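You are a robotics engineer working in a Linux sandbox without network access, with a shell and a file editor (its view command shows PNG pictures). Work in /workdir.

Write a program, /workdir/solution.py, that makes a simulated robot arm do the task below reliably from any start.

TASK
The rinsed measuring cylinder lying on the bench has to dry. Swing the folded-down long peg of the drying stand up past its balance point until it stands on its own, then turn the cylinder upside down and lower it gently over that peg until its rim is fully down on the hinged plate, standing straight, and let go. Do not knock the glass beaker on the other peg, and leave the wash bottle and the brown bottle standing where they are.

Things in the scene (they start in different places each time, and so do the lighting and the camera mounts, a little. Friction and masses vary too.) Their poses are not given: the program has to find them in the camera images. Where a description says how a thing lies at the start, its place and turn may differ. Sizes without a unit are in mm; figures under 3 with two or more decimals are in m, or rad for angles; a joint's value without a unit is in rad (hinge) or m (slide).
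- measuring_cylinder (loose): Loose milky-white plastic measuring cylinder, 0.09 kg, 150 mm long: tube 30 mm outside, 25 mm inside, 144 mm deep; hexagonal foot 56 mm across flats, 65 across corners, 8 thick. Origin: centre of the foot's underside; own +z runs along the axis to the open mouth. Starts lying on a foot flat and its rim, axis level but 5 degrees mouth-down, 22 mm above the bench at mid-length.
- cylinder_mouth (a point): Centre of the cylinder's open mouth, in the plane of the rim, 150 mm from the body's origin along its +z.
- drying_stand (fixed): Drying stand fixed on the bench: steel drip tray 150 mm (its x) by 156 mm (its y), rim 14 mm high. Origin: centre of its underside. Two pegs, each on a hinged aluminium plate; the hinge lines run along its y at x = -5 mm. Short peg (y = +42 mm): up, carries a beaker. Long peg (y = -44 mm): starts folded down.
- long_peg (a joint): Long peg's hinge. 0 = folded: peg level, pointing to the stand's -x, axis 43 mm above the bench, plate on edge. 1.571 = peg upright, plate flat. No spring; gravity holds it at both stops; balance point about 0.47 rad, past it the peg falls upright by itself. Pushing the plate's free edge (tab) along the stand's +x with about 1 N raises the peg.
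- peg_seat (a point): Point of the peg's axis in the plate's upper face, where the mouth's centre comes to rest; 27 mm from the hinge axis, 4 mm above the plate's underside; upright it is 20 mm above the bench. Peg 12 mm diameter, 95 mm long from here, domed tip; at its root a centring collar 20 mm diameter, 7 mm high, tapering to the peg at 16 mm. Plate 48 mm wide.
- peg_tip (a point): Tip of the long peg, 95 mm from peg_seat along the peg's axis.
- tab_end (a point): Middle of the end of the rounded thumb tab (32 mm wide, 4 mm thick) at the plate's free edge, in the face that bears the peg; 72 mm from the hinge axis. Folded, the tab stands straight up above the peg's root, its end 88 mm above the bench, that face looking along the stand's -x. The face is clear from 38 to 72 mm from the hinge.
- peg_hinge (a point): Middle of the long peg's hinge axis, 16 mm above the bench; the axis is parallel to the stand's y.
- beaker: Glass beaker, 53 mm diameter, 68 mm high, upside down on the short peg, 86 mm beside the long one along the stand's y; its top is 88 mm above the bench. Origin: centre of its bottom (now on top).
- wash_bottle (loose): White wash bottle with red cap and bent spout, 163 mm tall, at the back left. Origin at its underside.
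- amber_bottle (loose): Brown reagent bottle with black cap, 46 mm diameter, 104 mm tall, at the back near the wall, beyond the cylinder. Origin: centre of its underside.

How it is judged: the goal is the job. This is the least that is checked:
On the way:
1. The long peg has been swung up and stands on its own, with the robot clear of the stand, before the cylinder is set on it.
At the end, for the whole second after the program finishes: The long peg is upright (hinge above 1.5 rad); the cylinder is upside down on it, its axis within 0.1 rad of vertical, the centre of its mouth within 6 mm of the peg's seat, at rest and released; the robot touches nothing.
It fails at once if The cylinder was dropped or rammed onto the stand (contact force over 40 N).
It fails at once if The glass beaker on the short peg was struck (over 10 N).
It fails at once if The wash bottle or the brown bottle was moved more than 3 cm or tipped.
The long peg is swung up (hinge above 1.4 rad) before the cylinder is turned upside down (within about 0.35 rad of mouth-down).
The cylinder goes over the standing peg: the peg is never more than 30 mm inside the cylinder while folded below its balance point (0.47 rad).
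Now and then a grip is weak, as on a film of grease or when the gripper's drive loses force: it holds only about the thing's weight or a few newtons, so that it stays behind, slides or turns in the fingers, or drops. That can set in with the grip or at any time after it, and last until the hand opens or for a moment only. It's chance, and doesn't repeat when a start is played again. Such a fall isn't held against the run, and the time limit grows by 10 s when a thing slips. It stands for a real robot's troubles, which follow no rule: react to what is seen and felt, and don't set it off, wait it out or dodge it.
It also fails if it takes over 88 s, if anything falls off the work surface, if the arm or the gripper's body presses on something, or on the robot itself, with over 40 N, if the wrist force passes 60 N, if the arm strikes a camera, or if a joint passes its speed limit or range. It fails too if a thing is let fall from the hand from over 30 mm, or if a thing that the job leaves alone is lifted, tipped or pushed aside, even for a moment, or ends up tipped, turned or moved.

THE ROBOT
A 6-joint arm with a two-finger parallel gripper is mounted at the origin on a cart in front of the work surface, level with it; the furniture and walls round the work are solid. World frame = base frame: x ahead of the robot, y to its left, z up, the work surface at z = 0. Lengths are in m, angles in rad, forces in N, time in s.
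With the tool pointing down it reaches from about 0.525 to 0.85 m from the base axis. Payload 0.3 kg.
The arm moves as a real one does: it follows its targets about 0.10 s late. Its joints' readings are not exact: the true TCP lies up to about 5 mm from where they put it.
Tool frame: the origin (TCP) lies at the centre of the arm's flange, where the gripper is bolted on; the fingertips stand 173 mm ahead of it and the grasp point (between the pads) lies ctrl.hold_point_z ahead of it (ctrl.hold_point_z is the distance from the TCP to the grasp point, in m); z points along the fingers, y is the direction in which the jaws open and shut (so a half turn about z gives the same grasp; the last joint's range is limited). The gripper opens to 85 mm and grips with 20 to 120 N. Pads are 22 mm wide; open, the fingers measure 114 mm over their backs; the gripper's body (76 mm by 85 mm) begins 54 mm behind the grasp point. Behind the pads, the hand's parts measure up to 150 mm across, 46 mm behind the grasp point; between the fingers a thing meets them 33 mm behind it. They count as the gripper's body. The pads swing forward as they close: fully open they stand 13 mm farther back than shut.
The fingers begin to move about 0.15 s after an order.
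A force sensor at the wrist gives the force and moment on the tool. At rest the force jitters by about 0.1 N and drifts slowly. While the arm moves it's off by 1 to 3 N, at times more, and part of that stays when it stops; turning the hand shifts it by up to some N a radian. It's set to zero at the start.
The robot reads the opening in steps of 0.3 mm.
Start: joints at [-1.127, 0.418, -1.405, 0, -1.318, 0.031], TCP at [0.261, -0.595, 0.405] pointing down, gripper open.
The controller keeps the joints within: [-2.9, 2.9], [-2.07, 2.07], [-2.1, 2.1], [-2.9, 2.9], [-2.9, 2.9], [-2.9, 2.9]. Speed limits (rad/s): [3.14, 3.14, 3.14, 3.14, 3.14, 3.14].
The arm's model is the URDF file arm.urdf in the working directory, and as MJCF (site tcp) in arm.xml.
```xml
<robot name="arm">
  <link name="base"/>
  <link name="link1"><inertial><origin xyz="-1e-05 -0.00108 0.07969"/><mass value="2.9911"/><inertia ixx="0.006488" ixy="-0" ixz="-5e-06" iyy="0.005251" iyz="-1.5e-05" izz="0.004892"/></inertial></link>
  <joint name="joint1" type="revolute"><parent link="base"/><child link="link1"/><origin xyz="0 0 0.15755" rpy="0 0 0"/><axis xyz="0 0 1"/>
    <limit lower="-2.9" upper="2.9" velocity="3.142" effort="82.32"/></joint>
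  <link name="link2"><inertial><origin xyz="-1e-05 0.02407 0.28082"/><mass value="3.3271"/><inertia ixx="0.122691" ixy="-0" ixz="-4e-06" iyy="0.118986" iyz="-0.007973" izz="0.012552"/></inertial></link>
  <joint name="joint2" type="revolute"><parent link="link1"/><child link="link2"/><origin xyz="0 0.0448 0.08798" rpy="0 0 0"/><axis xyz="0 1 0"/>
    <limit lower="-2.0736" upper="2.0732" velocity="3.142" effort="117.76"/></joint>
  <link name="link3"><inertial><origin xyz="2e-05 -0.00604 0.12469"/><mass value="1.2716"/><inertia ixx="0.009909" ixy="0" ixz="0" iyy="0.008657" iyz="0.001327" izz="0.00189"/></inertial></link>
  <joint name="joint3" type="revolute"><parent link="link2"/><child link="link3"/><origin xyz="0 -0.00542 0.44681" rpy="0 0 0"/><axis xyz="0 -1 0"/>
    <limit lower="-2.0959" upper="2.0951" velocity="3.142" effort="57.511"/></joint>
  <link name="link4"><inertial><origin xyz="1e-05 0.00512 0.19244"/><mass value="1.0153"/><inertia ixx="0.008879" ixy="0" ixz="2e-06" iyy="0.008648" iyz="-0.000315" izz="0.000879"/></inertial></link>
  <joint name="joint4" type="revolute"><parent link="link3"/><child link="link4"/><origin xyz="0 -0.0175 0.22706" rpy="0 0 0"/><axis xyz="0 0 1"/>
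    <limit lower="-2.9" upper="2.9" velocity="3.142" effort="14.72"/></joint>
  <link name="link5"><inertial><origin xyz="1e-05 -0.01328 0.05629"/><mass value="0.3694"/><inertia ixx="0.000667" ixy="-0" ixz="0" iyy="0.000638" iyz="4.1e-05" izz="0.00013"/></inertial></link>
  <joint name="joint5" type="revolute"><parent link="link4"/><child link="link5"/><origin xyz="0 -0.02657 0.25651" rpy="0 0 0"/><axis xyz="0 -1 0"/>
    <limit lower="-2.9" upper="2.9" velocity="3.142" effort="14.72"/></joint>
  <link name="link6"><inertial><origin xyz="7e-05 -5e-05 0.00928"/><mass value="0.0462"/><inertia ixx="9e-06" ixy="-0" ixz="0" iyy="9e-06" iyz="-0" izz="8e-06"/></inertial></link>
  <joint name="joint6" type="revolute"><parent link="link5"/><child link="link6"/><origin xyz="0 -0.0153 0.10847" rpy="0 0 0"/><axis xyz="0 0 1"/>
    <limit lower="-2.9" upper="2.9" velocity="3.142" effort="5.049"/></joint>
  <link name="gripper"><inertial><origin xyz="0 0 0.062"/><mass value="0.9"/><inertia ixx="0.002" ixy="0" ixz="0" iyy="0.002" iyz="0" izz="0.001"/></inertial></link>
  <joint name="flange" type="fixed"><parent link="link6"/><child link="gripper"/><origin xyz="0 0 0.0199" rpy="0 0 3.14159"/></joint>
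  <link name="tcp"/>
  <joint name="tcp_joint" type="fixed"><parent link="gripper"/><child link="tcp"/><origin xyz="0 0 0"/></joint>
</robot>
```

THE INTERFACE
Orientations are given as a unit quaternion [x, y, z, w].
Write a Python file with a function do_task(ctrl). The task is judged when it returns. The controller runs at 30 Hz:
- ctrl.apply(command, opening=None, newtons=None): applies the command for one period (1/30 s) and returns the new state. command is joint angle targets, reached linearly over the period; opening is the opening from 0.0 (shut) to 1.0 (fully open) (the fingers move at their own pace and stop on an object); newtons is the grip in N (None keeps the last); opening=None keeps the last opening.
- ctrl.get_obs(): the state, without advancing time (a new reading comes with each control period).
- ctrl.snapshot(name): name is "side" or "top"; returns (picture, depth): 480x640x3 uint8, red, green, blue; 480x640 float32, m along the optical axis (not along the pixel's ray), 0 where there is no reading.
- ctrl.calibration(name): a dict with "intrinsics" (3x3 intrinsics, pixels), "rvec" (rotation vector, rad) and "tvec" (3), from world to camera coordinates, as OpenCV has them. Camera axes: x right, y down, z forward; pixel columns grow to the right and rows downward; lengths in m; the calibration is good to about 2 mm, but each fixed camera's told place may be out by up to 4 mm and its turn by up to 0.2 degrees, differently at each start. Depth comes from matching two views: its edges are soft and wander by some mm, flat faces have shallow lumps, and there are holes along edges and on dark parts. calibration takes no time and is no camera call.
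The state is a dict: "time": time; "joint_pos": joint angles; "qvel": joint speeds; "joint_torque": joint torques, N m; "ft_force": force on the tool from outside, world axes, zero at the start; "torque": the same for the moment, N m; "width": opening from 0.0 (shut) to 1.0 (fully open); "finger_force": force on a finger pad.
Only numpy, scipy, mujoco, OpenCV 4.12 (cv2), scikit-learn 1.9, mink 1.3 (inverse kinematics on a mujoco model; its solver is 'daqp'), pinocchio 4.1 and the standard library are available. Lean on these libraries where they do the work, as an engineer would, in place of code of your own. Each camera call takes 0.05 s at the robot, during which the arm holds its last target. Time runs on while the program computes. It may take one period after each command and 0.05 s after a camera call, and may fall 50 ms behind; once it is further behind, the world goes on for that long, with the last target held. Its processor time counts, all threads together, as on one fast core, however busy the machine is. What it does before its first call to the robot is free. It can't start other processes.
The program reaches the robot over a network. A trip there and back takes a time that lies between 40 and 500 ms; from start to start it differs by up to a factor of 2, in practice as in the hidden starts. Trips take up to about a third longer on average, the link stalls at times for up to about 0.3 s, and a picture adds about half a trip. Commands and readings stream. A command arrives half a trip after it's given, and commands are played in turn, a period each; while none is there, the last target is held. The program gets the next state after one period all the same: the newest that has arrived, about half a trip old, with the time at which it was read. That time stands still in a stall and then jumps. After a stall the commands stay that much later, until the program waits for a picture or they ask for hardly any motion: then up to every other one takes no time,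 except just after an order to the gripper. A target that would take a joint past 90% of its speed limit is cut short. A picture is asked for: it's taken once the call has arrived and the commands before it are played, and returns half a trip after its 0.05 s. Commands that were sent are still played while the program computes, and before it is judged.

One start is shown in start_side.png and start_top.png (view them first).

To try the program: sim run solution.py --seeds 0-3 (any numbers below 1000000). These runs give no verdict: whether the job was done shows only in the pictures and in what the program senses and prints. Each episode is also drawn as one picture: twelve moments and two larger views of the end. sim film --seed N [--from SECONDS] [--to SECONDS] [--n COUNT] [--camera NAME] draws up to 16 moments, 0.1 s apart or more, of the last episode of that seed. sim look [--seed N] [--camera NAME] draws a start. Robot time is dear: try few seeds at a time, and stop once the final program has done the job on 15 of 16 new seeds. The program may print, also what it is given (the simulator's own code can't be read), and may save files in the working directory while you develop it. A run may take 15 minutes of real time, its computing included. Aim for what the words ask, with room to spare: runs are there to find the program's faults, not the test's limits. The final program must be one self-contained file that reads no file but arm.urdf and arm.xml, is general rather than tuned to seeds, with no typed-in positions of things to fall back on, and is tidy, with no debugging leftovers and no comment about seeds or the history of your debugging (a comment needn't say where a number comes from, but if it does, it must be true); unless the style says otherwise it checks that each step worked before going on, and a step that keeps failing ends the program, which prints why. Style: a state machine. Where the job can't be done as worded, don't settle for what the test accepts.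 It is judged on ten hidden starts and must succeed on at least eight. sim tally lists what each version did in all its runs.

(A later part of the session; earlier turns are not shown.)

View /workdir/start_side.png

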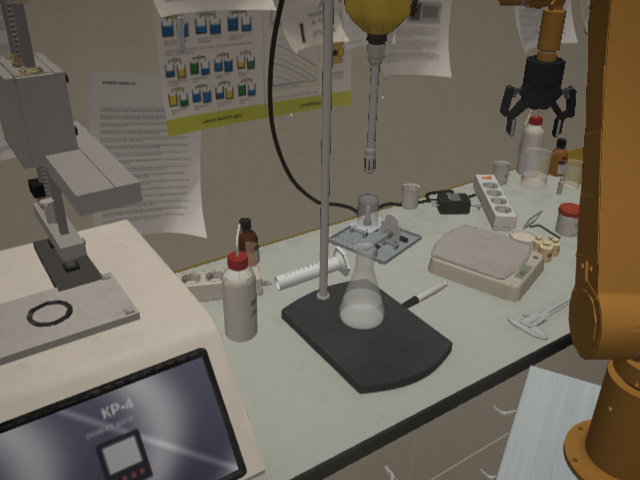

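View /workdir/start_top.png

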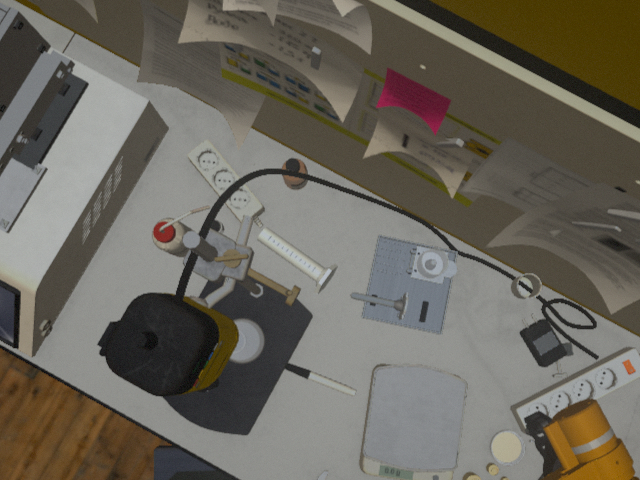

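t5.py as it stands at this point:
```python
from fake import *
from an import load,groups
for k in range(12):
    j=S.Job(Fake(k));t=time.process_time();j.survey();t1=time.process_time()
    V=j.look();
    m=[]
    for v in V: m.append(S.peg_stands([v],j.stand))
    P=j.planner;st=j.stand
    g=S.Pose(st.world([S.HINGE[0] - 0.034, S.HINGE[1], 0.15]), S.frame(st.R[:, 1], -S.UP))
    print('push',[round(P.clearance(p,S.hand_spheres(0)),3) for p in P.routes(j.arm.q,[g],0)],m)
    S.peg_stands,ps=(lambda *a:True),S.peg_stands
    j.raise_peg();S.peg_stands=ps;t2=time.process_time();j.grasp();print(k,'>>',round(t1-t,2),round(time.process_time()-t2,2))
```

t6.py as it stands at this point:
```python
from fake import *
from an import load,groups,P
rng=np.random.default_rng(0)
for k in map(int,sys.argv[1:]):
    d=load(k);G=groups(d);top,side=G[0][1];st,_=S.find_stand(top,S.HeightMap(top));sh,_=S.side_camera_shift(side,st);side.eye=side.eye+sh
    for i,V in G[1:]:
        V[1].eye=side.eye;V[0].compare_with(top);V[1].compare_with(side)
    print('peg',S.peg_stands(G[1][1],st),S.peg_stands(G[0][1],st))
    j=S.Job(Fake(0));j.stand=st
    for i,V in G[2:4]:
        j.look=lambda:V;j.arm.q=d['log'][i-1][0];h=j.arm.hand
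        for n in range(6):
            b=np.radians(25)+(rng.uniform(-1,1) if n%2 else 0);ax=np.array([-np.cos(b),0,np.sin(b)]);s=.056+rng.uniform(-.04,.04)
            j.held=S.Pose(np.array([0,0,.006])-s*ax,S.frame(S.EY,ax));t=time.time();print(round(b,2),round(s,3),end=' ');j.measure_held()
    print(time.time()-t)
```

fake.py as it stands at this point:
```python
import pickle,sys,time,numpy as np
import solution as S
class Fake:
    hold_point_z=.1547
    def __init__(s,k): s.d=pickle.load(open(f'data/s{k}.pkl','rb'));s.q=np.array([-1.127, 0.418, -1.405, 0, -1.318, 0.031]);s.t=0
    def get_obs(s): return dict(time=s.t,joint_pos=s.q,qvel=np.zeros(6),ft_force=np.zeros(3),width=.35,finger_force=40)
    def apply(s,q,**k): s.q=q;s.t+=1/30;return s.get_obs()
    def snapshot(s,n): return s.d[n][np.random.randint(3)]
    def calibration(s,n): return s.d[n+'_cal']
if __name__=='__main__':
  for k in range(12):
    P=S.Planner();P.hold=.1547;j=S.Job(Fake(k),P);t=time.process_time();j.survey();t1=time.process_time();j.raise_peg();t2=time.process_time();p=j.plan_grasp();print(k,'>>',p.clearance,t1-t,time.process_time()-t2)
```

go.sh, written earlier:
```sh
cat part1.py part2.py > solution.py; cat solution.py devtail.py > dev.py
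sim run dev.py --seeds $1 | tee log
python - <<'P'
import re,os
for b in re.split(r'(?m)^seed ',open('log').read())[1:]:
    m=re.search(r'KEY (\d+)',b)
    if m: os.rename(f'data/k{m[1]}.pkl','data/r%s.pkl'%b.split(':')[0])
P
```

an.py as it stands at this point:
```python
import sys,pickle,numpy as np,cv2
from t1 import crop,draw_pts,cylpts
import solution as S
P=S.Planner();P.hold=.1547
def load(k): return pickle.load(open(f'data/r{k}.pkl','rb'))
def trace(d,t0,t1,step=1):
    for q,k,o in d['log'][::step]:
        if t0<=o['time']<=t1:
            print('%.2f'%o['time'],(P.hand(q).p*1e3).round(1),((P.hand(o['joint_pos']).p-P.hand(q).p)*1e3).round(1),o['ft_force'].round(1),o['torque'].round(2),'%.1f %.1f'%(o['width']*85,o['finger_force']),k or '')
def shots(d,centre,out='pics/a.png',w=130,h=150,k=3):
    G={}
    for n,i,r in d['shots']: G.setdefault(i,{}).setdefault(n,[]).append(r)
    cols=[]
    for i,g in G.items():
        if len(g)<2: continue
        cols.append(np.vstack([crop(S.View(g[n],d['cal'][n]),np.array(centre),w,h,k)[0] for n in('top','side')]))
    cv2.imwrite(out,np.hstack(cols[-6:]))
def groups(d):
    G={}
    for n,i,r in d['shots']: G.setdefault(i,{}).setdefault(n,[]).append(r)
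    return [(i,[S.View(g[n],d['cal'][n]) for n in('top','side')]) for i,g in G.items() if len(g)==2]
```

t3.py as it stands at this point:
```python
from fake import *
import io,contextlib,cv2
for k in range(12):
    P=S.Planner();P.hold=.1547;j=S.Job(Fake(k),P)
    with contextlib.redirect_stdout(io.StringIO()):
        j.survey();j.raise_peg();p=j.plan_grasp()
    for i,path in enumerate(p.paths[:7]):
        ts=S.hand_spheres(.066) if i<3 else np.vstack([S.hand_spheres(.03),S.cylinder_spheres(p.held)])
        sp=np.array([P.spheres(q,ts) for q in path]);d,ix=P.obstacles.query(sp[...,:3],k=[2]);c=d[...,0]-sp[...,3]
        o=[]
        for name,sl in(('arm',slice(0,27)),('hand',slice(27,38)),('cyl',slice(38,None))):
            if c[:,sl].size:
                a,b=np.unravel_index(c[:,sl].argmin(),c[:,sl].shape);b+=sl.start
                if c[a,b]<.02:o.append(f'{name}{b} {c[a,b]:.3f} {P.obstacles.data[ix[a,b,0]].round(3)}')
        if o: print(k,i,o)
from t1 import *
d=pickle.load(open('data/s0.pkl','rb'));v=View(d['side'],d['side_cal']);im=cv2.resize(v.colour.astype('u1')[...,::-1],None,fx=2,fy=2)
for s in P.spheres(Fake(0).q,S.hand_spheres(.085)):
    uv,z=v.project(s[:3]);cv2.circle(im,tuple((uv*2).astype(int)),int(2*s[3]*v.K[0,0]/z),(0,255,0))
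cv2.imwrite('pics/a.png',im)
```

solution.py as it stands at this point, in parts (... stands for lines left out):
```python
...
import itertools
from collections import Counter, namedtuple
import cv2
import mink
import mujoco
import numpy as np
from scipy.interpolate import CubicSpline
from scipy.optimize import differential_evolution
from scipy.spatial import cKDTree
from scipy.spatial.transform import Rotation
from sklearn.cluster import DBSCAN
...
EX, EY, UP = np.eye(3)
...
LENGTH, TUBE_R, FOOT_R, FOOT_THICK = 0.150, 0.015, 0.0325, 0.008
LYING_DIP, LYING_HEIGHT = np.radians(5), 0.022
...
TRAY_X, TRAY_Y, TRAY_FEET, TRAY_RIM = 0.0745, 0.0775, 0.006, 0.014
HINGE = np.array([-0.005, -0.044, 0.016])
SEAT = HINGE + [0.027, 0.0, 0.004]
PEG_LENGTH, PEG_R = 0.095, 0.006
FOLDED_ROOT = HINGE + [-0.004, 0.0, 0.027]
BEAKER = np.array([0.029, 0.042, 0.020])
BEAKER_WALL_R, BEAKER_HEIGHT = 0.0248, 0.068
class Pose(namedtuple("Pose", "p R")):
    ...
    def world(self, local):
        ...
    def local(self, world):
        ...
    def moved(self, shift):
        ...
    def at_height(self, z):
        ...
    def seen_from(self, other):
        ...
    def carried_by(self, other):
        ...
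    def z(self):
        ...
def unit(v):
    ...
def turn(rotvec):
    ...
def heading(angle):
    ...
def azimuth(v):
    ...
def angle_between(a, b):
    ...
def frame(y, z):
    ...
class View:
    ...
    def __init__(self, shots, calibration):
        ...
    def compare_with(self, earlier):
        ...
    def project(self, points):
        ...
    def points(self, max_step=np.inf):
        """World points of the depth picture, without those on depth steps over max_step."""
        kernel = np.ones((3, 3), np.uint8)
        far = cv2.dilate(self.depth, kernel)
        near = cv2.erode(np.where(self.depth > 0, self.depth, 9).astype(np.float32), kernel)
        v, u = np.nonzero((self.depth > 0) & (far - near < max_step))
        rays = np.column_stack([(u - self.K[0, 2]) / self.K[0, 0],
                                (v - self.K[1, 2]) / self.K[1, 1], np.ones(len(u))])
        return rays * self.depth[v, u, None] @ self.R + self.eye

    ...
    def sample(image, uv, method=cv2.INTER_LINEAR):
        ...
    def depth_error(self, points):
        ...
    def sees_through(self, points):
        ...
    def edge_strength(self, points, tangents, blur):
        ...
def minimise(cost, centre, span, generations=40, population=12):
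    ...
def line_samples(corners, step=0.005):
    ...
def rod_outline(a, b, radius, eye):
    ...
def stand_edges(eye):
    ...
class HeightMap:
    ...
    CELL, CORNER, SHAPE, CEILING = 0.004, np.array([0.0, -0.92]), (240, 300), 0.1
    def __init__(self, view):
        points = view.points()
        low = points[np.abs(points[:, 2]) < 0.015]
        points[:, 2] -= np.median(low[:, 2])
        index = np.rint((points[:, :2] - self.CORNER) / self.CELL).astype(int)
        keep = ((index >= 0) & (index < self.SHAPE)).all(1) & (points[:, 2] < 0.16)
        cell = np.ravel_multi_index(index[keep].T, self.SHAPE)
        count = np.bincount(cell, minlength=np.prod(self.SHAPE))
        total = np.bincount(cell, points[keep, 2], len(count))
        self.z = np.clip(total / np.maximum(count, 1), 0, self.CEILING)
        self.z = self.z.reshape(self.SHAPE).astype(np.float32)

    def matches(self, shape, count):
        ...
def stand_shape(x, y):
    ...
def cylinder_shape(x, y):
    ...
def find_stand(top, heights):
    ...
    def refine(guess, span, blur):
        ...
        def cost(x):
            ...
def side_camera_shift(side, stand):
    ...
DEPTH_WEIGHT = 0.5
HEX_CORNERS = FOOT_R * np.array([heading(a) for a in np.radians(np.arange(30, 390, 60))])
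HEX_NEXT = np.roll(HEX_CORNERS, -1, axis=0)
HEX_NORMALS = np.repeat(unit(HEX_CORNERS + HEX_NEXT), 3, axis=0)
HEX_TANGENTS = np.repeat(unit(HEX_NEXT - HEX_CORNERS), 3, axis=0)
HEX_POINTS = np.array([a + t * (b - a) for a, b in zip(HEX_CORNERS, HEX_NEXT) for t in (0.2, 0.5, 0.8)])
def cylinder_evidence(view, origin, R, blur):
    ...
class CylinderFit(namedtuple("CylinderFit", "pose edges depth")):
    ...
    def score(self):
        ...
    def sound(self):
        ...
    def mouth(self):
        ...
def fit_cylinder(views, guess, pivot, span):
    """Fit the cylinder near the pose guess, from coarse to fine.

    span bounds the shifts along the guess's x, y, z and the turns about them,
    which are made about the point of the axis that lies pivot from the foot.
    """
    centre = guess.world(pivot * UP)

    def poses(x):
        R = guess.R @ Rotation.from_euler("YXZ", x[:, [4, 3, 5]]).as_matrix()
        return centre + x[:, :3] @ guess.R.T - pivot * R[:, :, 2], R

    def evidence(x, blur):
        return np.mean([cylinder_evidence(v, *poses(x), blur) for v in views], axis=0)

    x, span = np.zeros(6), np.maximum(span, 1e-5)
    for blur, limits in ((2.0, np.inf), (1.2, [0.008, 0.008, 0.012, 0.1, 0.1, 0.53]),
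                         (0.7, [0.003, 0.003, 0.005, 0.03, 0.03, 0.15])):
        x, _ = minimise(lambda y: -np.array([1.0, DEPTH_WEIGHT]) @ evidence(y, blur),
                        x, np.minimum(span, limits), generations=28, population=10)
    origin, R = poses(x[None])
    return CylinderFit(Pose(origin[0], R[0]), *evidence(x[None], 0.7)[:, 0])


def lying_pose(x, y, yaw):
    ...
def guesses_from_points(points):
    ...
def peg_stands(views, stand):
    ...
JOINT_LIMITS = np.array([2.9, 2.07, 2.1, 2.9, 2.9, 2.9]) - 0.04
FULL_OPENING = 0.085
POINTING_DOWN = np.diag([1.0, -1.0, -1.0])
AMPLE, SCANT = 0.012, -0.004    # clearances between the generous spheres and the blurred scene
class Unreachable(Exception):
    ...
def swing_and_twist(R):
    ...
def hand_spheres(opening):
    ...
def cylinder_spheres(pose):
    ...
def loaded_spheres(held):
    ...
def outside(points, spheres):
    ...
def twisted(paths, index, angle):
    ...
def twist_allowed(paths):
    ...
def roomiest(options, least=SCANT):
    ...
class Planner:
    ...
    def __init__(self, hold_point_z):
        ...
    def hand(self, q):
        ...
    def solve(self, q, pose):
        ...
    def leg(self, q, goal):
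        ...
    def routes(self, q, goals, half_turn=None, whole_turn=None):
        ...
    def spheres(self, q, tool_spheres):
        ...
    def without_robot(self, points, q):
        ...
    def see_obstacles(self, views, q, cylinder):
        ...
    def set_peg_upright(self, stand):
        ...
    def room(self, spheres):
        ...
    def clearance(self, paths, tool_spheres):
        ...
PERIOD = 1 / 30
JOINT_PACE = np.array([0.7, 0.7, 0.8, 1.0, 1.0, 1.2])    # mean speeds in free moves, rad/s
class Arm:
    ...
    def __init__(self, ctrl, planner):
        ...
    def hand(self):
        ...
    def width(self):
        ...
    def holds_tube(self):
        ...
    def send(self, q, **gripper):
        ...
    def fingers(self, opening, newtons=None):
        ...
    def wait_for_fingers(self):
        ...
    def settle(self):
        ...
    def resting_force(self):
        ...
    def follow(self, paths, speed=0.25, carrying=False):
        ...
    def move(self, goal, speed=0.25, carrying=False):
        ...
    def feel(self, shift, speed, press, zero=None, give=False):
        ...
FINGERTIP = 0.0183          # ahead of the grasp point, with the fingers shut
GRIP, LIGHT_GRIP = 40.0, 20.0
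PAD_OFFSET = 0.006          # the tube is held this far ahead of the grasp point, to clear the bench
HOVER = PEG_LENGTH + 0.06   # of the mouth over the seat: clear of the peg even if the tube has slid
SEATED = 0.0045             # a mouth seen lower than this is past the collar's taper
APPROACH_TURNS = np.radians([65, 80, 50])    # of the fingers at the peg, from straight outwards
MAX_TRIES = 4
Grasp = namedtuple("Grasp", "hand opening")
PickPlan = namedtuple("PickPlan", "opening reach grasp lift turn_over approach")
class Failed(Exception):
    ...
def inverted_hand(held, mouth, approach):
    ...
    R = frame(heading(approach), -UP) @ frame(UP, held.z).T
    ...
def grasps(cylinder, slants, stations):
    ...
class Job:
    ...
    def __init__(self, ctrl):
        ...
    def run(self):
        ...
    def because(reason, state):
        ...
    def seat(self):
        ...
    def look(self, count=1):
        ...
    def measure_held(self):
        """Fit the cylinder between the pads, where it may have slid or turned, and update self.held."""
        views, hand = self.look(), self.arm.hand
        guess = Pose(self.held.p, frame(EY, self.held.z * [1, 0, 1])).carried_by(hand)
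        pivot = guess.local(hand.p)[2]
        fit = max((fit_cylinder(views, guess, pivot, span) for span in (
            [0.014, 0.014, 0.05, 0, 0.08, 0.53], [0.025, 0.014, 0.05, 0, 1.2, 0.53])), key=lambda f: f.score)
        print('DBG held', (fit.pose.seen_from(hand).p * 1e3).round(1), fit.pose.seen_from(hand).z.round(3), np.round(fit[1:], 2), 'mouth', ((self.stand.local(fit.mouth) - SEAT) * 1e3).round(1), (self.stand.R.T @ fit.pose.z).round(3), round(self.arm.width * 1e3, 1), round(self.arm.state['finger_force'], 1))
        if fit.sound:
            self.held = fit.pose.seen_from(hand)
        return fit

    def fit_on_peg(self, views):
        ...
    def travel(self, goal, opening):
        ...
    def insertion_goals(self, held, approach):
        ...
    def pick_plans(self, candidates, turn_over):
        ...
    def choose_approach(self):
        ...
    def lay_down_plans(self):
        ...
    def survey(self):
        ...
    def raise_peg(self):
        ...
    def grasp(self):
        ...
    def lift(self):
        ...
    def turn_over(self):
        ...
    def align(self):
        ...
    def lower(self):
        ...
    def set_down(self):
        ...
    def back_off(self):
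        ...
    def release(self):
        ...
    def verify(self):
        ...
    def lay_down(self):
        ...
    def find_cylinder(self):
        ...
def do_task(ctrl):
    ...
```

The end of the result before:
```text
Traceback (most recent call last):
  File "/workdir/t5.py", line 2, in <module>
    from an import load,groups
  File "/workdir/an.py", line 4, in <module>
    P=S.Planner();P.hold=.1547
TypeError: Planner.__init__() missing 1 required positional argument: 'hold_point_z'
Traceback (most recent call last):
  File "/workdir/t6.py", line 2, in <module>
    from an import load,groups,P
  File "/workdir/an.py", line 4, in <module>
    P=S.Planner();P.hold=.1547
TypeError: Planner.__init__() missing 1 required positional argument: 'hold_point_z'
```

```bash
cd /workdir; sed -i 's/P=S.Planner();P.hold=.1547/P=S.Planner(.1547)/' an.py; OMP_NUM_THREADS=1 python t5.py; OMP_NUM_THREADS=1 python t6.py 0 1
```

```text
DBG survey [ 0.503 -0.475  0.   ] 0.65 [ 3.6 -2.6  7.6] 0.48 [ 0.581 -0.351  0.029] [ 0.59  0.8  -0.09] [0.42 0.87]
push [0.03, 0.03] [np.False_, np.False_]
DBG plan [ 0.2   0.28 -0.94] 0.066 0.026 [-0.58  0.7  -1.48  0.42 -0.98  1.39]
0 >> 1.92 0.06
DBG survey [ 0.511 -0.424  0.   ] 0.66 [-0.   1.4 -2.4] 0.55 [ 0.571 -0.307  0.029] [ 0.58  0.81 -0.09] [0.44 0.81]
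push [0.03, 0.03] [np.False_, np.False_]
DBG plan [ 0.2   0.28 -0.94] 0.066 0.03 [-0.53  0.65 -1.57  0.44 -0.94  1.39]
1 >> 1.8 0.05
DBG survey [ 0.537 -0.45   0.   ] 0.62 [-2.6 -4.9  5.9] 0.57 [ 0.531 -0.29   0.029] [ 0.91  0.4  -0.09] [0.5  0.88]
push [0.03, 0.03] [np.False_, np.False_]
DBG plan [ 0.31  0.14 -0.94] 0.066 0.018 [-0.53  0.54 -1.76  0.45 -0.69 -1.27]
2 >> 1.61 0.05
DBG survey [ 0.525 -0.458  0.   ] 0.64 [-0.9  0.2 -1.1] 0.55 [ 0.558 -0.305  0.029] [ 0.64  0.77 -0.09] [0.45 0.86]
push [0.03, 0.03] [np.False_, np.False_]
DBG plan [ 0.22  0.26 -0.94] 0.066 0.02 [-0.54  0.62 -1.62  0.45 -0.9   1.44]
3 >> 1.62 0.04
DBG survey [ 0.556 -0.437  0.   ] 0.63 [-3.9 -1.3 -1.2] 0.54 [ 0.55  -0.306  0.029] [ 0.69  0.72 -0.09] [0.45 0.91]
push [0.03, 0.03] [np.False_, np.False_]
DBG plan [ 0.24  0.25 -0.94] 0.066 0.022 [-0.55  0.61 -1.64  0.45 -0.87  1.5 ]
4 >> 1.5 0.03
DBG survey [ 0.522 -0.385  0.   ] 0.63 [-0.6 -1.4  1.8] 0.57 [ 0.613 -0.308  0.028] [ 0.46  0.88 -0.09] [0.46 0.83]
push [0.03, 0.03] [np.False_, np.False_]
DBG plan [ 0.16  0.3  -0.94] 0.066 0.012 [-0.51  0.72 -1.44  0.41 -1.02  1.32]
5 >> 1.39 0.04
DBG survey [ 0.521 -0.451  0.   ] 0.58 [ 0.  -0.6  1. ] 0.53 [ 0.577 -0.347  0.028] [ 0.73  0.68 -0.09] [0.42 0.89]
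push [0.03, 0.03] [np.False_, np.False_]
DBG plan [ 0.25  0.23 -0.94] 0.066 0.022 [-0.58  0.68 -1.51  0.44 -0.91  1.54]
6 >> 2.0 0.06
DBG survey [ 0.524 -0.426  0.   ] 0.64 [-1.5 -2.5  3.1] 0.58 [ 0.572 -0.318  0.029] [ 0.47  0.88 -0.09] [0.46 0.89]
push [0.03, 0.03] [np.False_, np.False_]
DBG plan [ 0.16  0.3  -0.94] 0.066 0.03 [-0.55  0.67 -1.54  0.42 -1.    1.27]
7 >> 1.96 0.05
DBG survey [ 0.528 -0.422  0.   ] 0.61 [-0.2 -0.1  0.1] 0.57 [ 0.591 -0.309  0.029] [ 0.73  0.68 -0.09] [0.44 0.93]
push [0.03, 0.03] [np.False_, np.False_]
DBG plan [ 0.25  0.23 -0.94] 0.066 0.02 [-0.52  0.66 -1.54  0.44 -0.88  1.59]
8 >> 1.61 0.05
DBG survey [ 0.569 -0.45   0.   ] 0.6 [ 0.9 -2.9  5.5] 0.51 [ 0.587 -0.278  0.029] [ 0.54  0.84 -0.09] [0.48 0.8 ]
push [0.03, 0.03] [np.False_, np.False_]
DBG plan [ 0.18  0.29 -0.94] 0.066 0.0 [-0.48  0.65 -1.57  0.44 -0.94  1.39]
DBG plan [ 0.18  0.29 -0.94] 0.066 0.0 [-0.48  0.65 -1.57  0.44 -0.94 -1.75]
DBG plan [ 0.18  0.29 -0.94] 0.066 0.0 [-0.48  0.65 -1.57  0.44 -0.94  1.39]
DBG plan [ 0.18  0.29 -0.94] 0.066 0.0 [-0.48  0.65 -1.57  0.44 -0.94 -1.75]
DBG plan [ 0.18  0.29 -0.94] 0.066 0.0 [-0.48  0.65 -1.57  0.44 -0.94  1.39]
DBG plan [ 0.18  0.29 -0.94] 0.066 0.0 [-0.48  0.65 -1.57  0.44 -0.94 -1.75]
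DBG plan [ 0.09  0.15 -0.98] 0.066 -0.02 [-0.41  0.64 -1.57  0.22 -0.92  1.6 ]
DBG plan [ 0.09  0.15 -0.98] 0.066 -0.02 [-0.41  0.64 -1.57  0.22 -0.92 -1.54]
DBG plan [ 0.09  0.15 -0.98] 0.066 -0.02 [-0.41  0.64 -1.57  0.22 -0.92  1.6 ]
DBG plan [ 0.09  0.15 -0.98] 0.066 -0.02 [-0.41  0.64 -1.57  0.22 -0.92 -1.54]
DBG plan [ 0.  0. -1.] 0.066 -0.043 [-0.33  0.65 -1.56  0.   -0.93 -1.33]
DBG plan [ 0.  0. -1.] 0.066 -0.043 [-0.33  0.65 -1.56  0.   -0.93  1.81]
DBG plan [ 0.  0. -1.] 0.066 -0.043 [-0.33  0.65 -1.56  0.   -0.93 -1.33]
DBG plan [ 0.  0. -1.] 0.066 -0.043 [-0.33  0.65 -1.56  0.   -0.93  1.81]
DBG plan [ 0.18  0.29 -0.94] 0.066 0.004 [-0.46  0.65 -1.57  0.44 -0.93  1.41]
DBG plan [ 0.18  0.29 -0.94] 0.066 -0.006 [-0.46  0.65 -1.57  0.44 -0.93 -1.73]
DBG plan [ 0.18  0.29 -0.94] 0.066 0.004 [-0.46  0.65 -1.57  0.44 -0.93  1.41]
DBG plan [ 0.18  0.29 -0.94] 0.066 -0.006 [-0.46  0.65 -1.57  0.44 -0.93 -1.73]
DBG plan [ 0.18  0.29 -0.94] 0.066 0.004 [-0.46  0.65 -1.57  0.44 -0.93  1.41]
DBG plan [ 0.18  0.29 -0.94] 0.066 -0.009 [-0.46  0.65 -1.57  0.44 -0.93 -1.73]
DBG plan [ 0.09  0.15 -0.98] 0.066 -0.03 [-0.38  0.65 -1.56  0.22 -0.91  1.63]
DBG plan [ 0.09  0.15 -0.98] 0.066 -0.03 [-0.38  0.65 -1.56  0.22 -0.91 -1.52]
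DBG plan [ 0.09  0.15 -0.98] 0.066 -0.03 [-0.38  0.65 -1.56  0.22 -0.91  1.63]
DBG plan [ 0.09  0.15 -0.98] 0.066 -0.03 [-0.38  0.65 -1.56  0.22 -0.91 -1.52]
DBG plan [ 0.  0. -1.] 0.066 -0.041 [-0.31  0.66 -1.55  0.   -0.93 -1.31]
DBG plan [ 0.  0. -1.] 0.066 -0.041 [-0.31  0.66 -1.55  0.   -0.93  1.83]
DBG plan [ 0.  0. -1.] 0.066 -0.041 [-0.31  0.66 -1.55  0.   -0.93 -1.31]
DBG plan [ 0.  0. -1.] 0.066 -0.041 [-0.31  0.66 -1.55  0.   -0.93  1.83]
DBG plan [ 0.18  0.29 -0.94] 0.054 0.005 [-0.48  0.65 -1.57  0.44 -0.94  1.39]
DBG plan [ 0.18  0.29 -0.94] 0.054 0.005 [-0.48  0.65 -1.57  0.44 -0.94 -1.75]
DBG plan [ 0.18  0.29 -0.94] 0.054 0.005 [-0.48  0.65 -1.57  0.44 -0.94  1.39]
DBG plan [ 0.18  0.29 -0.94] 0.054 0.005 [-0.48  0.65 -1.57  0.44 -0.94 -1.75]
DBG plan [ 0.18  0.29 -0.94] 0.054 0.005 [-0.48  0.65 -1.57  0.44 -0.94  1.39]
DBG plan [ 0.18  0.29 -0.94] 0.054 0.005 [-0.48  0.65 -1.57  0.44 -0.94 -1.75]
DBG plan [ 0.09  0.15 -0.98] 0.054 -0.02 [-0.41  0.64 -1.57  0.22 -0.92  1.6 ]
DBG plan [ 0.09  0.15 -0.98] 0.054 -0.02 [-0.41  0.64 -1.57  0.22 -0.92 -1.54]
DBG plan [ 0.09  0.15 -0.98] 0.054 -0.02 [-0.41  0.64 -1.57  0.22 -0.92  1.6 ]
DBG plan [ 0.09  0.15 -0.98] 0.054 -0.02 [-0.41  0.64 -1.57  0.22 -0.92 -1.54]
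DBG plan [ 0.  0. -1.] 0.054 -0.043 [-0.33  0.65 -1.56  0.   -0.93 -1.33]
DBG plan [ 0.  0. -1.] 0.054 -0.043 [-0.33  0.65 -1.56  0.   -0.93  1.81]
DBG plan [ 0.  0. -1.] 0.054 -0.043 [-0.33  0.65 -1.56  0.   -0.93 -1.33]
DBG plan [ 0.  0. -1.] 0.054 -0.043 [-0.33  0.65 -1.56  0.   -0.93  1.81]
DBG plan [ 0.18  0.29 -0.94] 0.054 0.004 [-0.46  0.65 -1.57  0.44 -0.93  1.41]
DBG plan [ 0.18  0.29 -0.94] 0.054 -0.006 [-0.46  0.65 -1.57  0.44 -0.93 -1.73]
DBG plan [ 0.18  0.29 -0.94] 0.054 0.004 [-0.46  0.65 -1.57  0.44 -0.93  1.41]
DBG plan [ 0.18  0.29 -0.94] 0.054 -0.006 [-0.46  0.65 -1.57  0.44 -0.93 -1.73]
DBG plan [ 0.18  0.29 -0.94] 0.054 0.004 [-0.46  0.65 -1.57  0.44 -0.93  1.41]
DBG plan [ 0.18  0.29 -0.94] 0.054 -0.009 [-0.46  0.65 -1.57  0.44 -0.93 -1.73]
DBG plan [ 0.09  0.15 -0.98] 0.054 -0.03 [-0.38  0.65 -1.56  0.22 -0.91  1.63]
DBG plan [ 0.09  0.15 -0.98] 0.054 -0.03 [-0.38  0.65 -1.56  0.22 -0.91 -1.52]
DBG plan [ 0.09  0.15 -0.98] 0.054 -0.03 [-0.38  0.65 -1.56  0.22 -0.91  1.63]
DBG plan [ 0.09  0.15 -0.98] 0.054 -0.03 [-0.38  0.65 -1.56  0.22 -0.91 -1.52]
DBG plan [ 0.  0. -1.] 0.054 -0.041 [-0.31  0.66 -1.55  0.   -0.93 -1.31]
DBG plan [ 0.  0. -1.] 0.054 -0.041 [-0.31  0.66 -1.55  0.   -0.93  1.83]
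DBG plan [ 0.  0. -1.] 0.054 -0.041 [-0.31  0.66 -1.55  0.   -0.93 -1.31]
DBG plan [ 0.  0. -1.] 0.054 -0.041 [-0.31  0.66 -1.55  0.   -0.93  1.83]
9 >> 1.44 1.58
DBG survey [ 0.57  -0.453  0.   ] 0.61 [-1.3 -2.6  3.5] 0.55 [ 0.572 -0.319  0.029] [ 0.56  0.82 -0.09] [0.43 0.89]
push [0.03, 0.03] [np.False_, np.False_]
DBG plan [ 0.19  0.28 -0.94] 0.066 0.018 [-0.55  0.66 -1.55  0.43 -0.96 -1.78]
10 >> 2.0 0.07
DBG survey [ 0.521 -0.441  0.   ] 0.57 [-13.3  -5.7  -2.1] 0.48 [ 0.538 -0.283  0.029] [ 0.74  0.66 -0.09] [0.43 0.88]
push [0.03, 0.03] [np.False_, np.False_]
DBG plan [ 0.26  0.23 -0.94] 0.066 -0.001 [-0.53  0.56 -1.72  0.47 -0.81 -1.57]
DBG plan [ 0.26  0.23 -0.94] 0.066 -0.009 [-0.53  0.56 -1.72  0.47 -0.81  1.57]
DBG plan [ 0.26  0.23 -0.94] 0.066 -0.001 [-0.53  0.56 -1.72  0.47 -0.81 -1.57]
DBG plan [ 0.26  0.23 -0.94] 0.066 -0.009 [-0.53  0.56 -1.72  0.47 -0.81  1.57]
DBG plan [ 0.13  0.12 -0.98] 0.066 -0.007 [-0.44  0.57 -1.69  0.22 -0.83 -1.31]
DBG plan [ 0.13  0.12 -0.98] 0.066 -0.011 [-0.44  0.57 -1.69  0.22 -0.83  1.83]
DBG plan [ 0.13  0.12 -0.98] 0.066 -0.007 [-0.44  0.57 -1.69  0.22 -0.83 -1.31]
DBG plan [ 0.13  0.12 -0.98] 0.066 -0.01 [-0.44  0.57 -1.69  0.22 -0.83  1.83]
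DBG plan [ 0.  0. -1.] 0.066 -0.041 [-0.37  0.6  -1.65  0.   -0.9  -1.1 ]
DBG plan [ 0.  0. -1.] 0.066 -0.041 [-0.37  0.6  -1.65  0.   -0.9   2.05]
DBG plan [ 0.  0. -1.] 0.066 -0.041 [-0.37  0.6  -1.65  0.   -0.9  -1.1 ]
DBG plan [ 0.  0. -1.] 0.066 -0.041 [-0.37  0.6  -1.65  0.   -0.9   2.05]
DBG plan [ 0.26  0.23 -0.94] 0.066 -0.005 [-0.5   0.57 -1.7   0.47 -0.8  -1.55]
DBG plan [ 0.26  0.23 -0.94] 0.066 -0.001 [-0.5   0.57 -1.7   0.47 -0.8   1.6 ]
DBG plan [ 0.26  0.23 -0.94] 0.066 -0.001 [-0.5   0.57 -1.7   0.47 -0.8  -1.55]
DBG plan [ 0.26  0.23 -0.94] 0.066 -0.003 [-0.5   0.57 -1.7   0.47 -0.8   1.6 ]
DBG plan [ 0.13  0.12 -0.98] 0.066 -0.017 [-0.42  0.58 -1.67  0.22 -0.83 -1.29]
DBG plan [ 0.13  0.12 -0.98] 0.066 -0.017 [-0.42  0.58 -1.67  0.22 -0.83  1.85]
DBG plan [ 0.13  0.12 -0.98] 0.066 -0.017 [-0.42  0.58 -1.67  0.22 -0.83 -1.29]
DBG plan [ 0.13  0.12 -0.98] 0.066 -0.017 [-0.42  0.58 -1.67  0.22 -0.83  1.85]
DBG plan [ 0.  0. -1.] 0.066 -0.04 [-0.35  0.61 -1.63  0.   -0.9  -1.08]
DBG plan [ 0.  0. -1.] 0.066 -0.04 [-0.35  0.61 -1.63  0.   -0.9   2.07]
DBG plan [ 0.  0. -1.] 0.066 -0.04 [-0.35  0.61 -1.63  0.   -0.9  -1.08]
DBG plan [ 0.  0. -1.] 0.066 -0.04 [-0.35  0.61 -1.63  0.   -0.9   2.07]
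DBG plan [ 0.26  0.23 -0.94] 0.054 0.004 [-0.53  0.56 -1.72  0.47 -0.81 -1.57]
DBG plan [ 0.26  0.23 -0.94] 0.054 -0.009 [-0.53  0.56 -1.72  0.47 -0.81  1.57]
DBG plan [ 0.26  0.23 -0.94] 0.054 0.004 [-0.53  0.56 -1.72  0.47 -0.81 -1.57]
DBG plan [ 0.26  0.23 -0.94] 0.054 -0.009 [-0.53  0.56 -1.72  0.47 -0.81  1.57]
DBG plan [ 0.13  0.12 -0.98] 0.054 -0.007 [-0.44  0.57 -1.69  0.22 -0.83 -1.31]
DBG plan [ 0.13  0.12 -0.98] 0.054 -0.011 [-0.44  0.57 -1.69  0.22 -0.83  1.83]
DBG plan [ 0.13  0.12 -0.98] 0.054 -0.007 [-0.44  0.57 -1.69  0.22 -0.83 -1.31]
DBG plan [ 0.13  0.12 -0.98] 0.054 -0.01 [-0.44  0.57 -1.69  0.22 -0.83  1.83]
DBG plan [ 0.  0. -1.] 0.054 -0.041 [-0.37  0.6  -1.65  0.   -0.9  -1.1 ]
DBG plan [ 0.  0. -1.] 0.054 -0.041 [-0.37  0.6  -1.65  0.   -0.9   2.05]
DBG plan [ 0.  0. -1.] 0.054 -0.041 [-0.37  0.6  -1.65  0.   -0.9  -1.1 ]
DBG plan [ 0.  0. -1.] 0.054 -0.041 [-0.37  0.6  -1.65  0.   -0.9   2.05]
DBG plan [ 0.26  0.23 -0.94] 0.054 -0.005 [-0.5   0.57 -1.7   0.47 -0.8  -1.55]
DBG plan [ 0.26  0.23 -0.94] 0.054 0.001 [-0.5   0.57 -1.7   0.47 -0.8   1.6 ]
DBG plan [ 0.26  0.23 -0.94] 0.054 -0.0 [-0.5   0.57 -1.7   0.47 -0.8  -1.55]
DBG plan [ 0.26  0.23 -0.94] 0.054 -0.003 [-0.5   0.57 -1.7   0.47 -0.8   1.6 ]
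DBG plan [ 0.13  0.12 -0.98] 0.054 -0.017 [-0.42  0.58 -1.67  0.22 -0.83 -1.29]
DBG plan [ 0.13  0.12 -0.98] 0.054 -0.017 [-0.42  0.58 -1.67  0.22 -0.83  1.85]
DBG plan [ 0.13  0.12 -0.98] 0.054 -0.017 [-0.42  0.58 -1.67  0.22 -0.83 -1.29]
DBG plan [ 0.13  0.12 -0.98] 0.054 -0.017 [-0.42  0.58 -1.67  0.22 -0.83  1.85]
DBG plan [ 0.  0. -1.] 0.054 -0.04 [-0.35  0.61 -1.63  0.   -0.9  -1.08]
DBG plan [ 0.  0. -1.] 0.054 -0.04 [-0.35  0.61 -1.63  0.   -0.9   2.07]
DBG plan [ 0.  0. -1.] 0.054 -0.04 [-0.35  0.61 -1.63  0.   -0.9  -1.08]
DBG plan [ 0.  0. -1.] 0.054 -0.04 [-0.35  0.61 -1.63  0.   -0.9   2.07]
11 >> 1.96 1.36
peg True False
0.44 0.067 DBG held [ 60.   -1.8 -14.4] [-0.905 -0.     0.425] [0.51 0.93] mouth [ -5.2   5.3 157. ] [-0.001  0.001 -1.   ] 29.8 40
-0.02 0.019 DBG held [ 60.6  -1.7 -14.4] [-0.906 -0.     0.424] [0.5  0.94] mouth [ -5.2   5.4 157.5] [-0.  0. -1.] 29.8 40
0.44 0.017 DBG held [ 60.   -1.7 -14.4] [-0.905  0.     0.425] [0.51 0.93] mouth [ -5.    5.3 157. ] [-0.001  0.001 -1.   ] 29.8 40
1.06 0.089 DBG held [ 60.   -1.7 -14.4] [-0.905  0.     0.425] [0.51 0.93] mouth [ -5.1   5.3 157. ] [-0.001  0.001 -1.   ] 29.8 40
0.44 0.065 DBG held [ 59.9  -1.5 -14.3] [-0.905  0.     0.425] [0.51 0.93] mouth [ -4.9   5.4 156.9] [-0.001  0.001 -1.   ] 29.8 40
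0.9 0.059 DBG held [ 60.   -1.8 -14.3] [-0.905 -0.     0.425] [0.51 0.93] mouth [ -5.2   5.3 157. ] [-0.001  0.001 -1.   ] 29.8 40
0.44 0.091 DBG held [ 59.6  -1.3 -13.6] [-0.909 -0.     0.418] [0.49 0.93] mouth [1.00e-01 1.10e+00 1.02e+02] [-0.006  0.001 -1.   ] 29.8 40
1.07 0.016 DBG held [ 58.5  -1.1 -13.2] [-0.908  0.     0.418] [0.49 0.94] mouth [  0.3   1.1 100.8] [-0.006  0.001 -1.   ] 29.8 40
0.44 0.085 DBG held [ 58.6  -1.1 -13.1] [-0.909 -0.     0.417] [0.49 0.94] mouth [  0.2   1.2 100.9] [-0.006  0.001 -1.   ] 29.8 40
-0.5 0.074 DBG held [ 58.6  -1.1 -13.1] [-0.909  0.     0.418] [0.49 0.94] mouth [  0.2   1.2 100.8] [-0.006  0.001 -1.   ] 29.8 40
0.44 0.03 DBG held [ 58.5  -1.1 -13.2] [-0.908 -0.     0.418] [0.49 0.94] mouth [  0.2   1.2 100.8] [-0.006  0.001 -1.   ] 29.8 40
1.16 0.059 DBG held [ 59.6  -1.3 -13.6] [-0.908  0.     0.418] [0.49 0.93] mouth [1.00e-01 1.10e+00 1.02e+02] [-0.006  0.001 -1.   ] 29.8 40
0.7483537197113037
peg True False
0.44 0.04 DBG held [ 57.6  -8.8 -16.4] [-0.909  0.     0.418] [0.45 0.95] mouth [ -8.   -4.4 155.7] [ 0.015 -0.017 -1.   ] 29.8 40
0.28 0.018 DBG held [ 56.5  -8.6 -16.2] [-0.898  0.     0.439] [0.45 0.95] mouth [ -9.9  -1.7 154.5] [-0.001  0.001 -1.   ] 29.8 40
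0.44 0.026 DBG held [ 57.5  -8.7 -16.3] [-0.909 -0.     0.418] [0.45 0.95] mouth [ -7.9  -4.3 155.5] [ 0.015 -0.017 -1.   ] 29.8 40
0.78 0.068 DBG held [ 57.6  -8.7 -16.3] [-0.909 -0.     0.417] [0.45 0.95] mouth [ -7.9  -4.3 155.6] [ 0.015 -0.018 -1.   ] 29.8 40
0.44 0.065 DBG held [ 57.5  -8.7 -16.3] [-0.909  0.     0.418] [0.45 0.95] mouth [ -7.9  -4.3 155.5] [ 0.015 -0.017 -1.   ] 29.8 40
0.2 0.096 DBG held [ 56.5  -8.6 -16.2] [-0.898 -0.     0.439] [0.45 0.95] mouth [-10.   -1.8 154.6] [-0.001  0.001 -1.   ] 29.8 40
0.44 0.094 DBG held [ 55.8  -8.5 -15.4] [-0.907  0.     0.421] [0.45 0.94] mouth [ -2.1   2.8 104. ] [-0.017  0.017 -1.   ] 29.8 40
0.81 0.068 DBG held [ 55.8  -8.6 -15.3] [-0.907 -0.     0.42 ] [0.45 0.94] mouth [ -2.1   2.8 104. ] [-0.016  0.016 -1.   ] 29.8 40
0.44 0.071 DBG held [ 55.7  -8.6 -15.4] [-0.907  0.     0.421] [0.45 0.94] mouth [ -2.1   2.8 104. ] [-0.017  0.016 -1.   ] 29.8 40
0.21 0.027 DBG held [ 55.8  -8.5 -15.4] [-0.907  0.     0.421] [0.45 0.94] mouth [ -2.    2.9 104. ] [-0.017  0.017 -1.   ] 29.8 40
0.44 0.074 DBG held [ 55.7  -8.5 -15.5] [-0.907 -0.     0.421] [0.45 0.94] mouth [ -2.    2.8 103.9] [-0.017  0.017 -1.   ] 29.8 40
0.49 0.041 DBG held [ 55.7  -8.5 -15.5] [-0.907 -0.     0.422] [0.45 0.94] mouth [ -2.1   2.9 103.9] [-0.018  0.017 -1.   ] 29.8 40
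0.6639988422393799
```

```bash
cd /workdir; python - <<'E'
s=open('part1.py').read()
s=s.replace('''"""World points of the depth picture, without those on depth steps over max_step."""''','''"""World points of the depth picture, bench at z = 0, without those on steps over max_step."""''')
s=s.replace("""        return rays * self.depth[v, u, None] @ self.R + self.eye
""","""        points = rays * self.depth[v, u, None] @ self.R + self.eye
        return points - np.median(points[np.abs(points[:, 2]) < 0.015, 2]) * UP
""")
s=s.replace("""        low = points[np.abs(points[:, 2]) < 0.015]
        points[:, 2] -= np.median(low[:, 2])
""","")
s=s.replace("""    x, span = np.zeros(6)""","""    def cost(x, blur):
        # Pixel steps leave small tilts in doubt; there the guess decides.
        prior = 0.012 * np.exp(-(x[:, 4] / 0.02) ** 2)
        return -np.array([1.0, DEPTH_WEIGHT]) @ evidence(x, blur) - prior

    x, span = np.zeros(6)""")
s=s.replace("""        x, _ = minimise(lambda y: -np.array([1.0, DEPTH_WEIGHT]) @ evidence(y, blur),
                        x, np.minimum(span, limits), generations=28, population=10)""","""        x, _ = minimise(lambda y: cost(y, blur), x, np.minimum(span, limits), generations=28, population=10)""")
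open('part1.py','w').write(s)
s=open('part2.py').read()
s=s.replace("""        fit = max((fit_cylinder(views, guess, pivot, span) for span in (
            [0.014, 0.014, 0.05, 0, 0.08, 0.53], [0.025, 0.014, 0.05, 0, 1.2, 0.53])), key=lambda f: f.score)
""","""        fit = fit_cylinder(views, guess, pivot, [0.014, 0.014, 0.05, 0, 0.08, 0.53])
        turned = fit_cylinder(views, guess, pivot, [0.025, 0.014, 0.05, 0, 1.2, 0.53])
        if turned.score > fit.score + 0.015:
            fit = turned
""")
open('part2.py','w').write(s)
E
cat part1.py part2.py > solution.py
cat > t3.py <<'E'
from fake import *
import io,contextlib,cv2
S.peg_stands=lambda *a:True
for k in range(12):
    j=S.Job(Fake(k));P=j.planner
    with contextlib.redirect_stdout(io.StringIO()):
        j.survey();j.raise_peg();c,p=max(list(j.pick_plans([next(S.grasps(j.cylinder,(25,),(.056,)))],True))[:2],key=lambda x:x[0])
    print(k,round(c,3))
    pp=p.reach+P.routes(p.reach[-1][-1],[P.hand(p.reach[-1][-1]).moved(.045*p.grasp.z)])[0]
    held=j.cylinder.seen_from(P.hand(pp[-1][-1]))
    for i,path in enumerate(pp+p.turn_over):
        ts=S.hand_spheres(.066) if i<3 else S.loaded_spheres(held)
        sp=np.array([P.spheres(q,ts) for q in path]);d,ix=P.obstacles.query(sp[...,:3],k=[2]);c=d[...,0]-sp[...,3]
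        o=[]
        for name,sl in(('arm',slice(0,27)),('hand',slice(27,38)),('cyl',slice(38,None))):
            if c[:,sl].size:
                a,b=np.unravel_index(c[:,sl].argmin(),c[:,sl].shape);b+=sl.start
                if c[a,b]<.015:o.append(f'{name}{b} {c[a,b]:.3f} {P.obstacles.data[ix[a,b,0]].round(3)}')
        if o:print('  ',i,o)
E
OMP_NUM_THREADS=1 python t3.py; bash go.sh 1-2
```

```text
0 0.026
1 0.03
2 0.014
   2 ['hand33 0.014 [ 0.549 -0.202  0.049]']
3 0.028
4 0.03
5 0.015
6 0.03
7 0.028
8 0.024
9 0.001
   2 ['hand28 0.001 [ 0.57  -0.212  0.032]']
10 0.029
11 -0.003
   2 ['hand31 -0.003 [ 0.545 -0.219  0.023]']
   3 ['cyl38 0.007 [ 0.541 -0.192  0.213]']
seed 1: ran (43.22 s, 3.56 s of it while the program computed)
  peaks (forces smoothed over 0.04 s; joint_speed as a share of its limit): {'wrist_N': 6.0, 'joint_speed': 0.51}
  printed:
      0.0 s  survey
    DBG survey [ 0.511 -0.424  0.   ] 0.66 [-0.1  1.4 -2.4] 0.55 [ 0.571 -0.306  0.028] [ 0.59  0.8  -0.09] [0.44 0.82]
      0.0 s  raise_peg
      9.1 s  grasp
    DBG plan [ 0.2   0.28 -0.94] 0.066 0.03 [-0.53  0.65 -1.58  0.44 -0.93  1.4 ]
     14.6 s  lift
    DBG held [ 52.4   8.6 -19.6] [-0.905 -0.     0.425] [0.38 0.71] mouth [-266.6   91.    81.1] [-0.948  0.304 -0.09 ] 27.8 40.1
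     15.8 s  turn_over
     22.1 s  align
    DBG held [ 57.2  -8.5 -15.3] [-0.902 -0.     0.431] [0.46 0.95] mouth [-10.6  -0.7 159.9] [-0.006  0.007 -1.   ] 27.8 40.2
    DBG held [ 56.5  -8.  -14.6] [-0.912 -0.     0.41 ] [0.46 0.93] mouth [  2.4  -2.1 106. ] [ 0.015 -0.018 -1.   ] 27.8 40.2
     25.5 s  lower
     30.8 s  set_down
    DBG held [ 59.2  -8.  -15.5] [-0.909 -0.     0.416] [0.47 0.92] mouth [-0.8  1.  26.8] [ 0.011 -0.013 -1.   ] 27.8 40.2
    DBG held [ 56.8  -7.  -13.5] [-0.908 -0.     0.418] [0.48 0.97] mouth [-2.2 -2.3 -3.1] [ 0.009 -0.011 -1.   ] 27.8 39.3
     38.0 s  release
     41.0 s  verify
    DBG peg [0.53 0.93] mouth [4.6 3.  0. ] [ 0.014  0.017 -1.   ]
    Done: the cylinder stands on the peg; its mouth is seen 5.5 mm from the seat, its axis 0.022 rad off vertical.
    KEY 2698617
seed 2: ran (45.58 s, 6.67 s of it while the program computed)
  peaks (forces smoothed over 0.04 s; joint_speed as a share of its limit): {'wrist_N': 7.53, 'joint_speed': 0.43}
  printed:
      0.0 s  survey
    DBG survey [ 0.537 -0.45   0.   ] 0.62 [-2.7 -4.9  5.9] 0.57 [ 0.53  -0.291  0.029] [ 0.91  0.4  -0.09] [0.5  0.89]
      0.0 s  raise_peg
      8.9 s  grasp
    DBG plan [ 0.31  0.14 -0.94] 0.066 0.007 [-0.53  0.54 -1.76  0.45 -0.69 -1.28]
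    DBG plan [ 0.31  0.14 -0.94] 0.066 0.006 [-0.53  0.54 -1.76  0.45 -0.69  1.86]
    DBG plan [ 0.31  0.14 -0.94] 0.066 0.007 [-0.53  0.54 -1.76  0.45 -0.69 -1.28]
    DBG plan [ 0.31  0.14 -0.94] 0.066 0.006 [-0.53  0.54 -1.76  0.45 -0.69  1.86]
    DBG plan [ 0.16  0.07 -0.98] 0.066 0.005 [-0.46  0.57 -1.69  0.19 -0.78 -1.01]
    DBG plan [ 0.16  0.07 -0.98] 0.066 0.003 [-0.46  0.57 -1.69  0.19 -0.78  2.13]
    DBG plan [ 0.16  0.07 -0.98] 0.066 0.005 [-0.46  0.57 -1.69  0.19 -0.78 -1.01]
    DBG plan [ 0.16  0.07 -0.98] 0.066 0.005 [-0.46  0.57 -1.69  0.19 -0.78  2.13]
    DBG plan [ 0.  0. -1.] 0.066 -0.031 [-0.4   0.62 -1.62  0.   -0.91 -0.82]
    DBG plan [ 0.  0. -1.] 0.066 -0.031 [-0.4   0.62 -1.62  0.   -0.91  2.32]
    DBG plan [ 0.  0. -1.] 0.066 -0.031 [-0.4   0.62 -1.62  0.   -0.91 -0.82]
    DBG plan [ 0.  0. -1.] 0.066 -0.031 [-0.4   0.62 -1.62  0.   -0.91  2.32]
    DBG plan [ 0.31  0.14 -0.94] 0.066 0.003 [-0.51  0.55 -1.73  0.45 -0.69 -1.25]
    DBG plan [ 0.31  0.14 -0.94] 0.066 0.003 [-0.51  0.55 -1.73  0.45 -0.69  1.89]
    DBG plan [ 0.31  0.14 -0.94] 0.066 0.003 [-0.51  0.55 -1.73  0.45 -0.69 -1.25]
    DBG plan [ 0.31  0.14 -0.94] 0.066 0.003 [-0.51  0.55 -1.73  0.45 -0.69  1.89]
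    DBG plan [ 0.16  0.07 -0.98] 0.066 -0.004 [-0.45  0.58 -1.67  0.19 -0.78 -0.99]
    DBG plan [ 0.16  0.07 -0.98] 0.066 -0.004 [-0.45  0.58 -1.67  0.19 -0.78  2.15]
    DBG plan [ 0.16  0.07 -0.98] 0.066 -0.004 [-0.45  0.58 -1.67  0.19 -0.78 -0.99]
    DBG plan [ 0.16  0.07 -0.98] 0.066 -0.004 [-0.45  0.58 -1.67  0.19 -0.78  2.15]
    DBG plan [ 0.  0. -1.] 0.066 -0.034 [-0.39  0.64 -1.59  0.   -0.92 -0.8 ]
    DBG plan [ 0.  0. -1.] 0.066 -0.034 [-0.39  0.64 -1.59  0.   -0.92  2.34]
    DBG plan [ 0.  0. -1.] 0.066 -0.034 [-0.39  0.64 -1.59  0.   -0.92 -0.8 ]
    DBG plan [ 0.  0. -1.] 0.066 -0.034 [-0.39  0.64 -1.59  0.   -0.92  2.34]
    DBG plan [ 0.31  0.14 -0.94] 0.054 0.009 [-0.53  0.54 -1.76  0.45 -0.69 -1.28]
    DBG plan [ 0.31  0.14 -0.94] 0.054 0.006 [-0.53  0.54 -1.76  0.45 -0.69  1.86]
    DBG plan [ 0.31  0.14 -0.94] 0.054 0.009 [-0.53  0.54 -1.76  0.45 -0.69 -1.28]
    DBG plan [ 0.31  0.14 -0.94] 0.054 0.006 [-0.53  0.54 -1.76  0.45 -0.69  1.86]
    DBG plan [ 0.16  0.07 -0.98] 0.054 0.005 [-0.46  0.57 -1.69  0.19 -0.78 -1.01]
    DBG plan [ 0.16  0.07 -0.98] 0.054 0.003 [-0.46  0.57 -1.69  0.19 -0.78  2.13]
    DBG plan [ 0.16  0.07 -0.98] 0.054 0.005 [-0.46  0.57 -1.69  0.19 -0.78 -1.01]
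    DBG plan [ 0.16  0.07 -0.98] 0.054 0.005 [-0.46  0.57 -1.69  0.19 -0.78  2.13]
    DBG plan [ 0.  0. -1.] 0.054 -0.031 [-0.4   0.62 -1.62  0.   -0.91 -0.82]
    DBG plan [ 0.  0. -1.] 0.054 -0.031 [-0.4   0.62 -1.62  0.   -0.91  2.32]
    DBG plan [ 0.  0. -1.] 0.054 -0.031 [-0.4   0.62 -1.62  0.   -0.91 -0.82]
    DBG plan [ 0.  0. -1.] 0.054 -0.031 [-0.4   0.62 -1.62  0.   -0.91  2.32]
    DBG plan [ 0.31  0.14 -0.94] 0.054 0.006 [-0.51  0.55 -1.73  0.45 -0.69 -1.25]
    DBG plan [ 0.31  0.14 -0.94] 0.054 0.006 [-0.51  0.55 -1.73  0.45 -0.69  1.89]
    DBG plan [ 0.31  0.14 -0.94] 0.054 0.006 [-0.51  0.55 -1.73  0.45 -0.69 -1.25]
    DBG plan [ 0.31  0.14 -0.94] 0.054 0.006 [-0.51  0.55 -1.73  0.45 -0.69  1.89]
    DBG plan [ 0.16  0.07 -0.98] 0.054 -0.004 [-0.45  0.58 -1.67  0.19 -0.78 -0.99]
    DBG plan [ 0.16  0.07 -0.98] 0.054 -0.004 [-0.45  0.58 -1.67  0.19 -0.78  2.15]
    DBG plan [ 0.16  0.07 -0.98] 0.054 -0.004 [-0.45  0.58 -1.67  0.19 -0.78 -0.99]
    DBG plan [ 0.16  0.07 -0.98] 0.054 -0.004 [-0.45  0.58 -1.67  0.19 -0.78  2.15]
    DBG plan [ 0.  0. -1.] 0.054 -0.034 [-0.39  0.64 -1.59  0.   -0.92 -0.8 ]
    DBG plan [ 0.  0. -1.] 0.054 -0.034 [-0.39  0.64 -1.59  0.   -0.92  2.34]
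    DBG plan [ 0.  0. -1.] 0.054 -0.034 [-0.39  0.64 -1.59  0.   -0.92 -0.8 ]
    DBG plan [ 0.  0. -1.] 0.054 -0.034 [-0.39  0.64 -1.59  0.   -0.92  2.34]
     15.5 s  lift
    DBG held [-52.2   2.  -17.1] [ 0.908 -0.     0.419] [0.46 0.59] mouth [-245.9   -3.1   80.1] [-0.881  0.466 -0.083] 27.5 42.7
     16.7 s  turn_over
     21.8 s  align
    DBG held [-59.5  -1.  -12.6] [0.913 0.    0.407] [0.48 0.97] mouth [ -4.6   3.6 160.8] [ 0.015 -0.008 -1.   ] 27.5 42.8
    DBG held [-61.8   0.  -13.2] [ 0.911 -0.     0.412] [0.49 0.94] mouth [ -1.5  -0.3 109.3] [-0.005  0.003 -1.   ] 27.5 42.8
     25.6 s  lower
     30.9 s  set_down
    DBG held [-60.6  -0.4 -12. ] [0.916 0.    0.401] [0.51 0.98] mouth [ 1.2 -0.2 22.4] [ 0.005 -0.003 -1.   ] 27.5 42.8
    DBG held [-60.2   0.5 -10.8] [0.917 0.    0.4  ] [0.48 0.96] mouth [2.8 0.2 7.5] [ 0.007 -0.004 -1.   ] 27.5 42.8
             the rim is not yet on the plate
     35.2 s  set_down
    DBG held [-59.9  -0.6 -12.2] [ 0.916 -0.     0.401] [0.5  0.99] mouth [4.4 0.7 7.9] [ 0.006 -0.003 -1.   ] 27.5 42.8
    DBG held [-58.9   1.7  -8.1] [ 0.92  -0.     0.392] [0.48 0.98] mouth [ 1.6 -0.6  4.4] [ 0.014 -0.008 -1.   ] 27.5 42.8
     40.6 s  release
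     43.4 s  verify
    DBG peg [0.49 0.98] mouth [ 2.9  1.6 -1.6] [ 0.022 -0.006 -1.   ]
    Done: the cylinder stands on the peg; its mouth is seen 3.7 mm from the seat, its axis 0.023 rad off vertical.
    KEY 2558427
seed 1 drawn, picture: /workdir/pics/film_17_1.png
seed 2 drawn, picture: /workdir/pics/film_17_2.png
2 run
```

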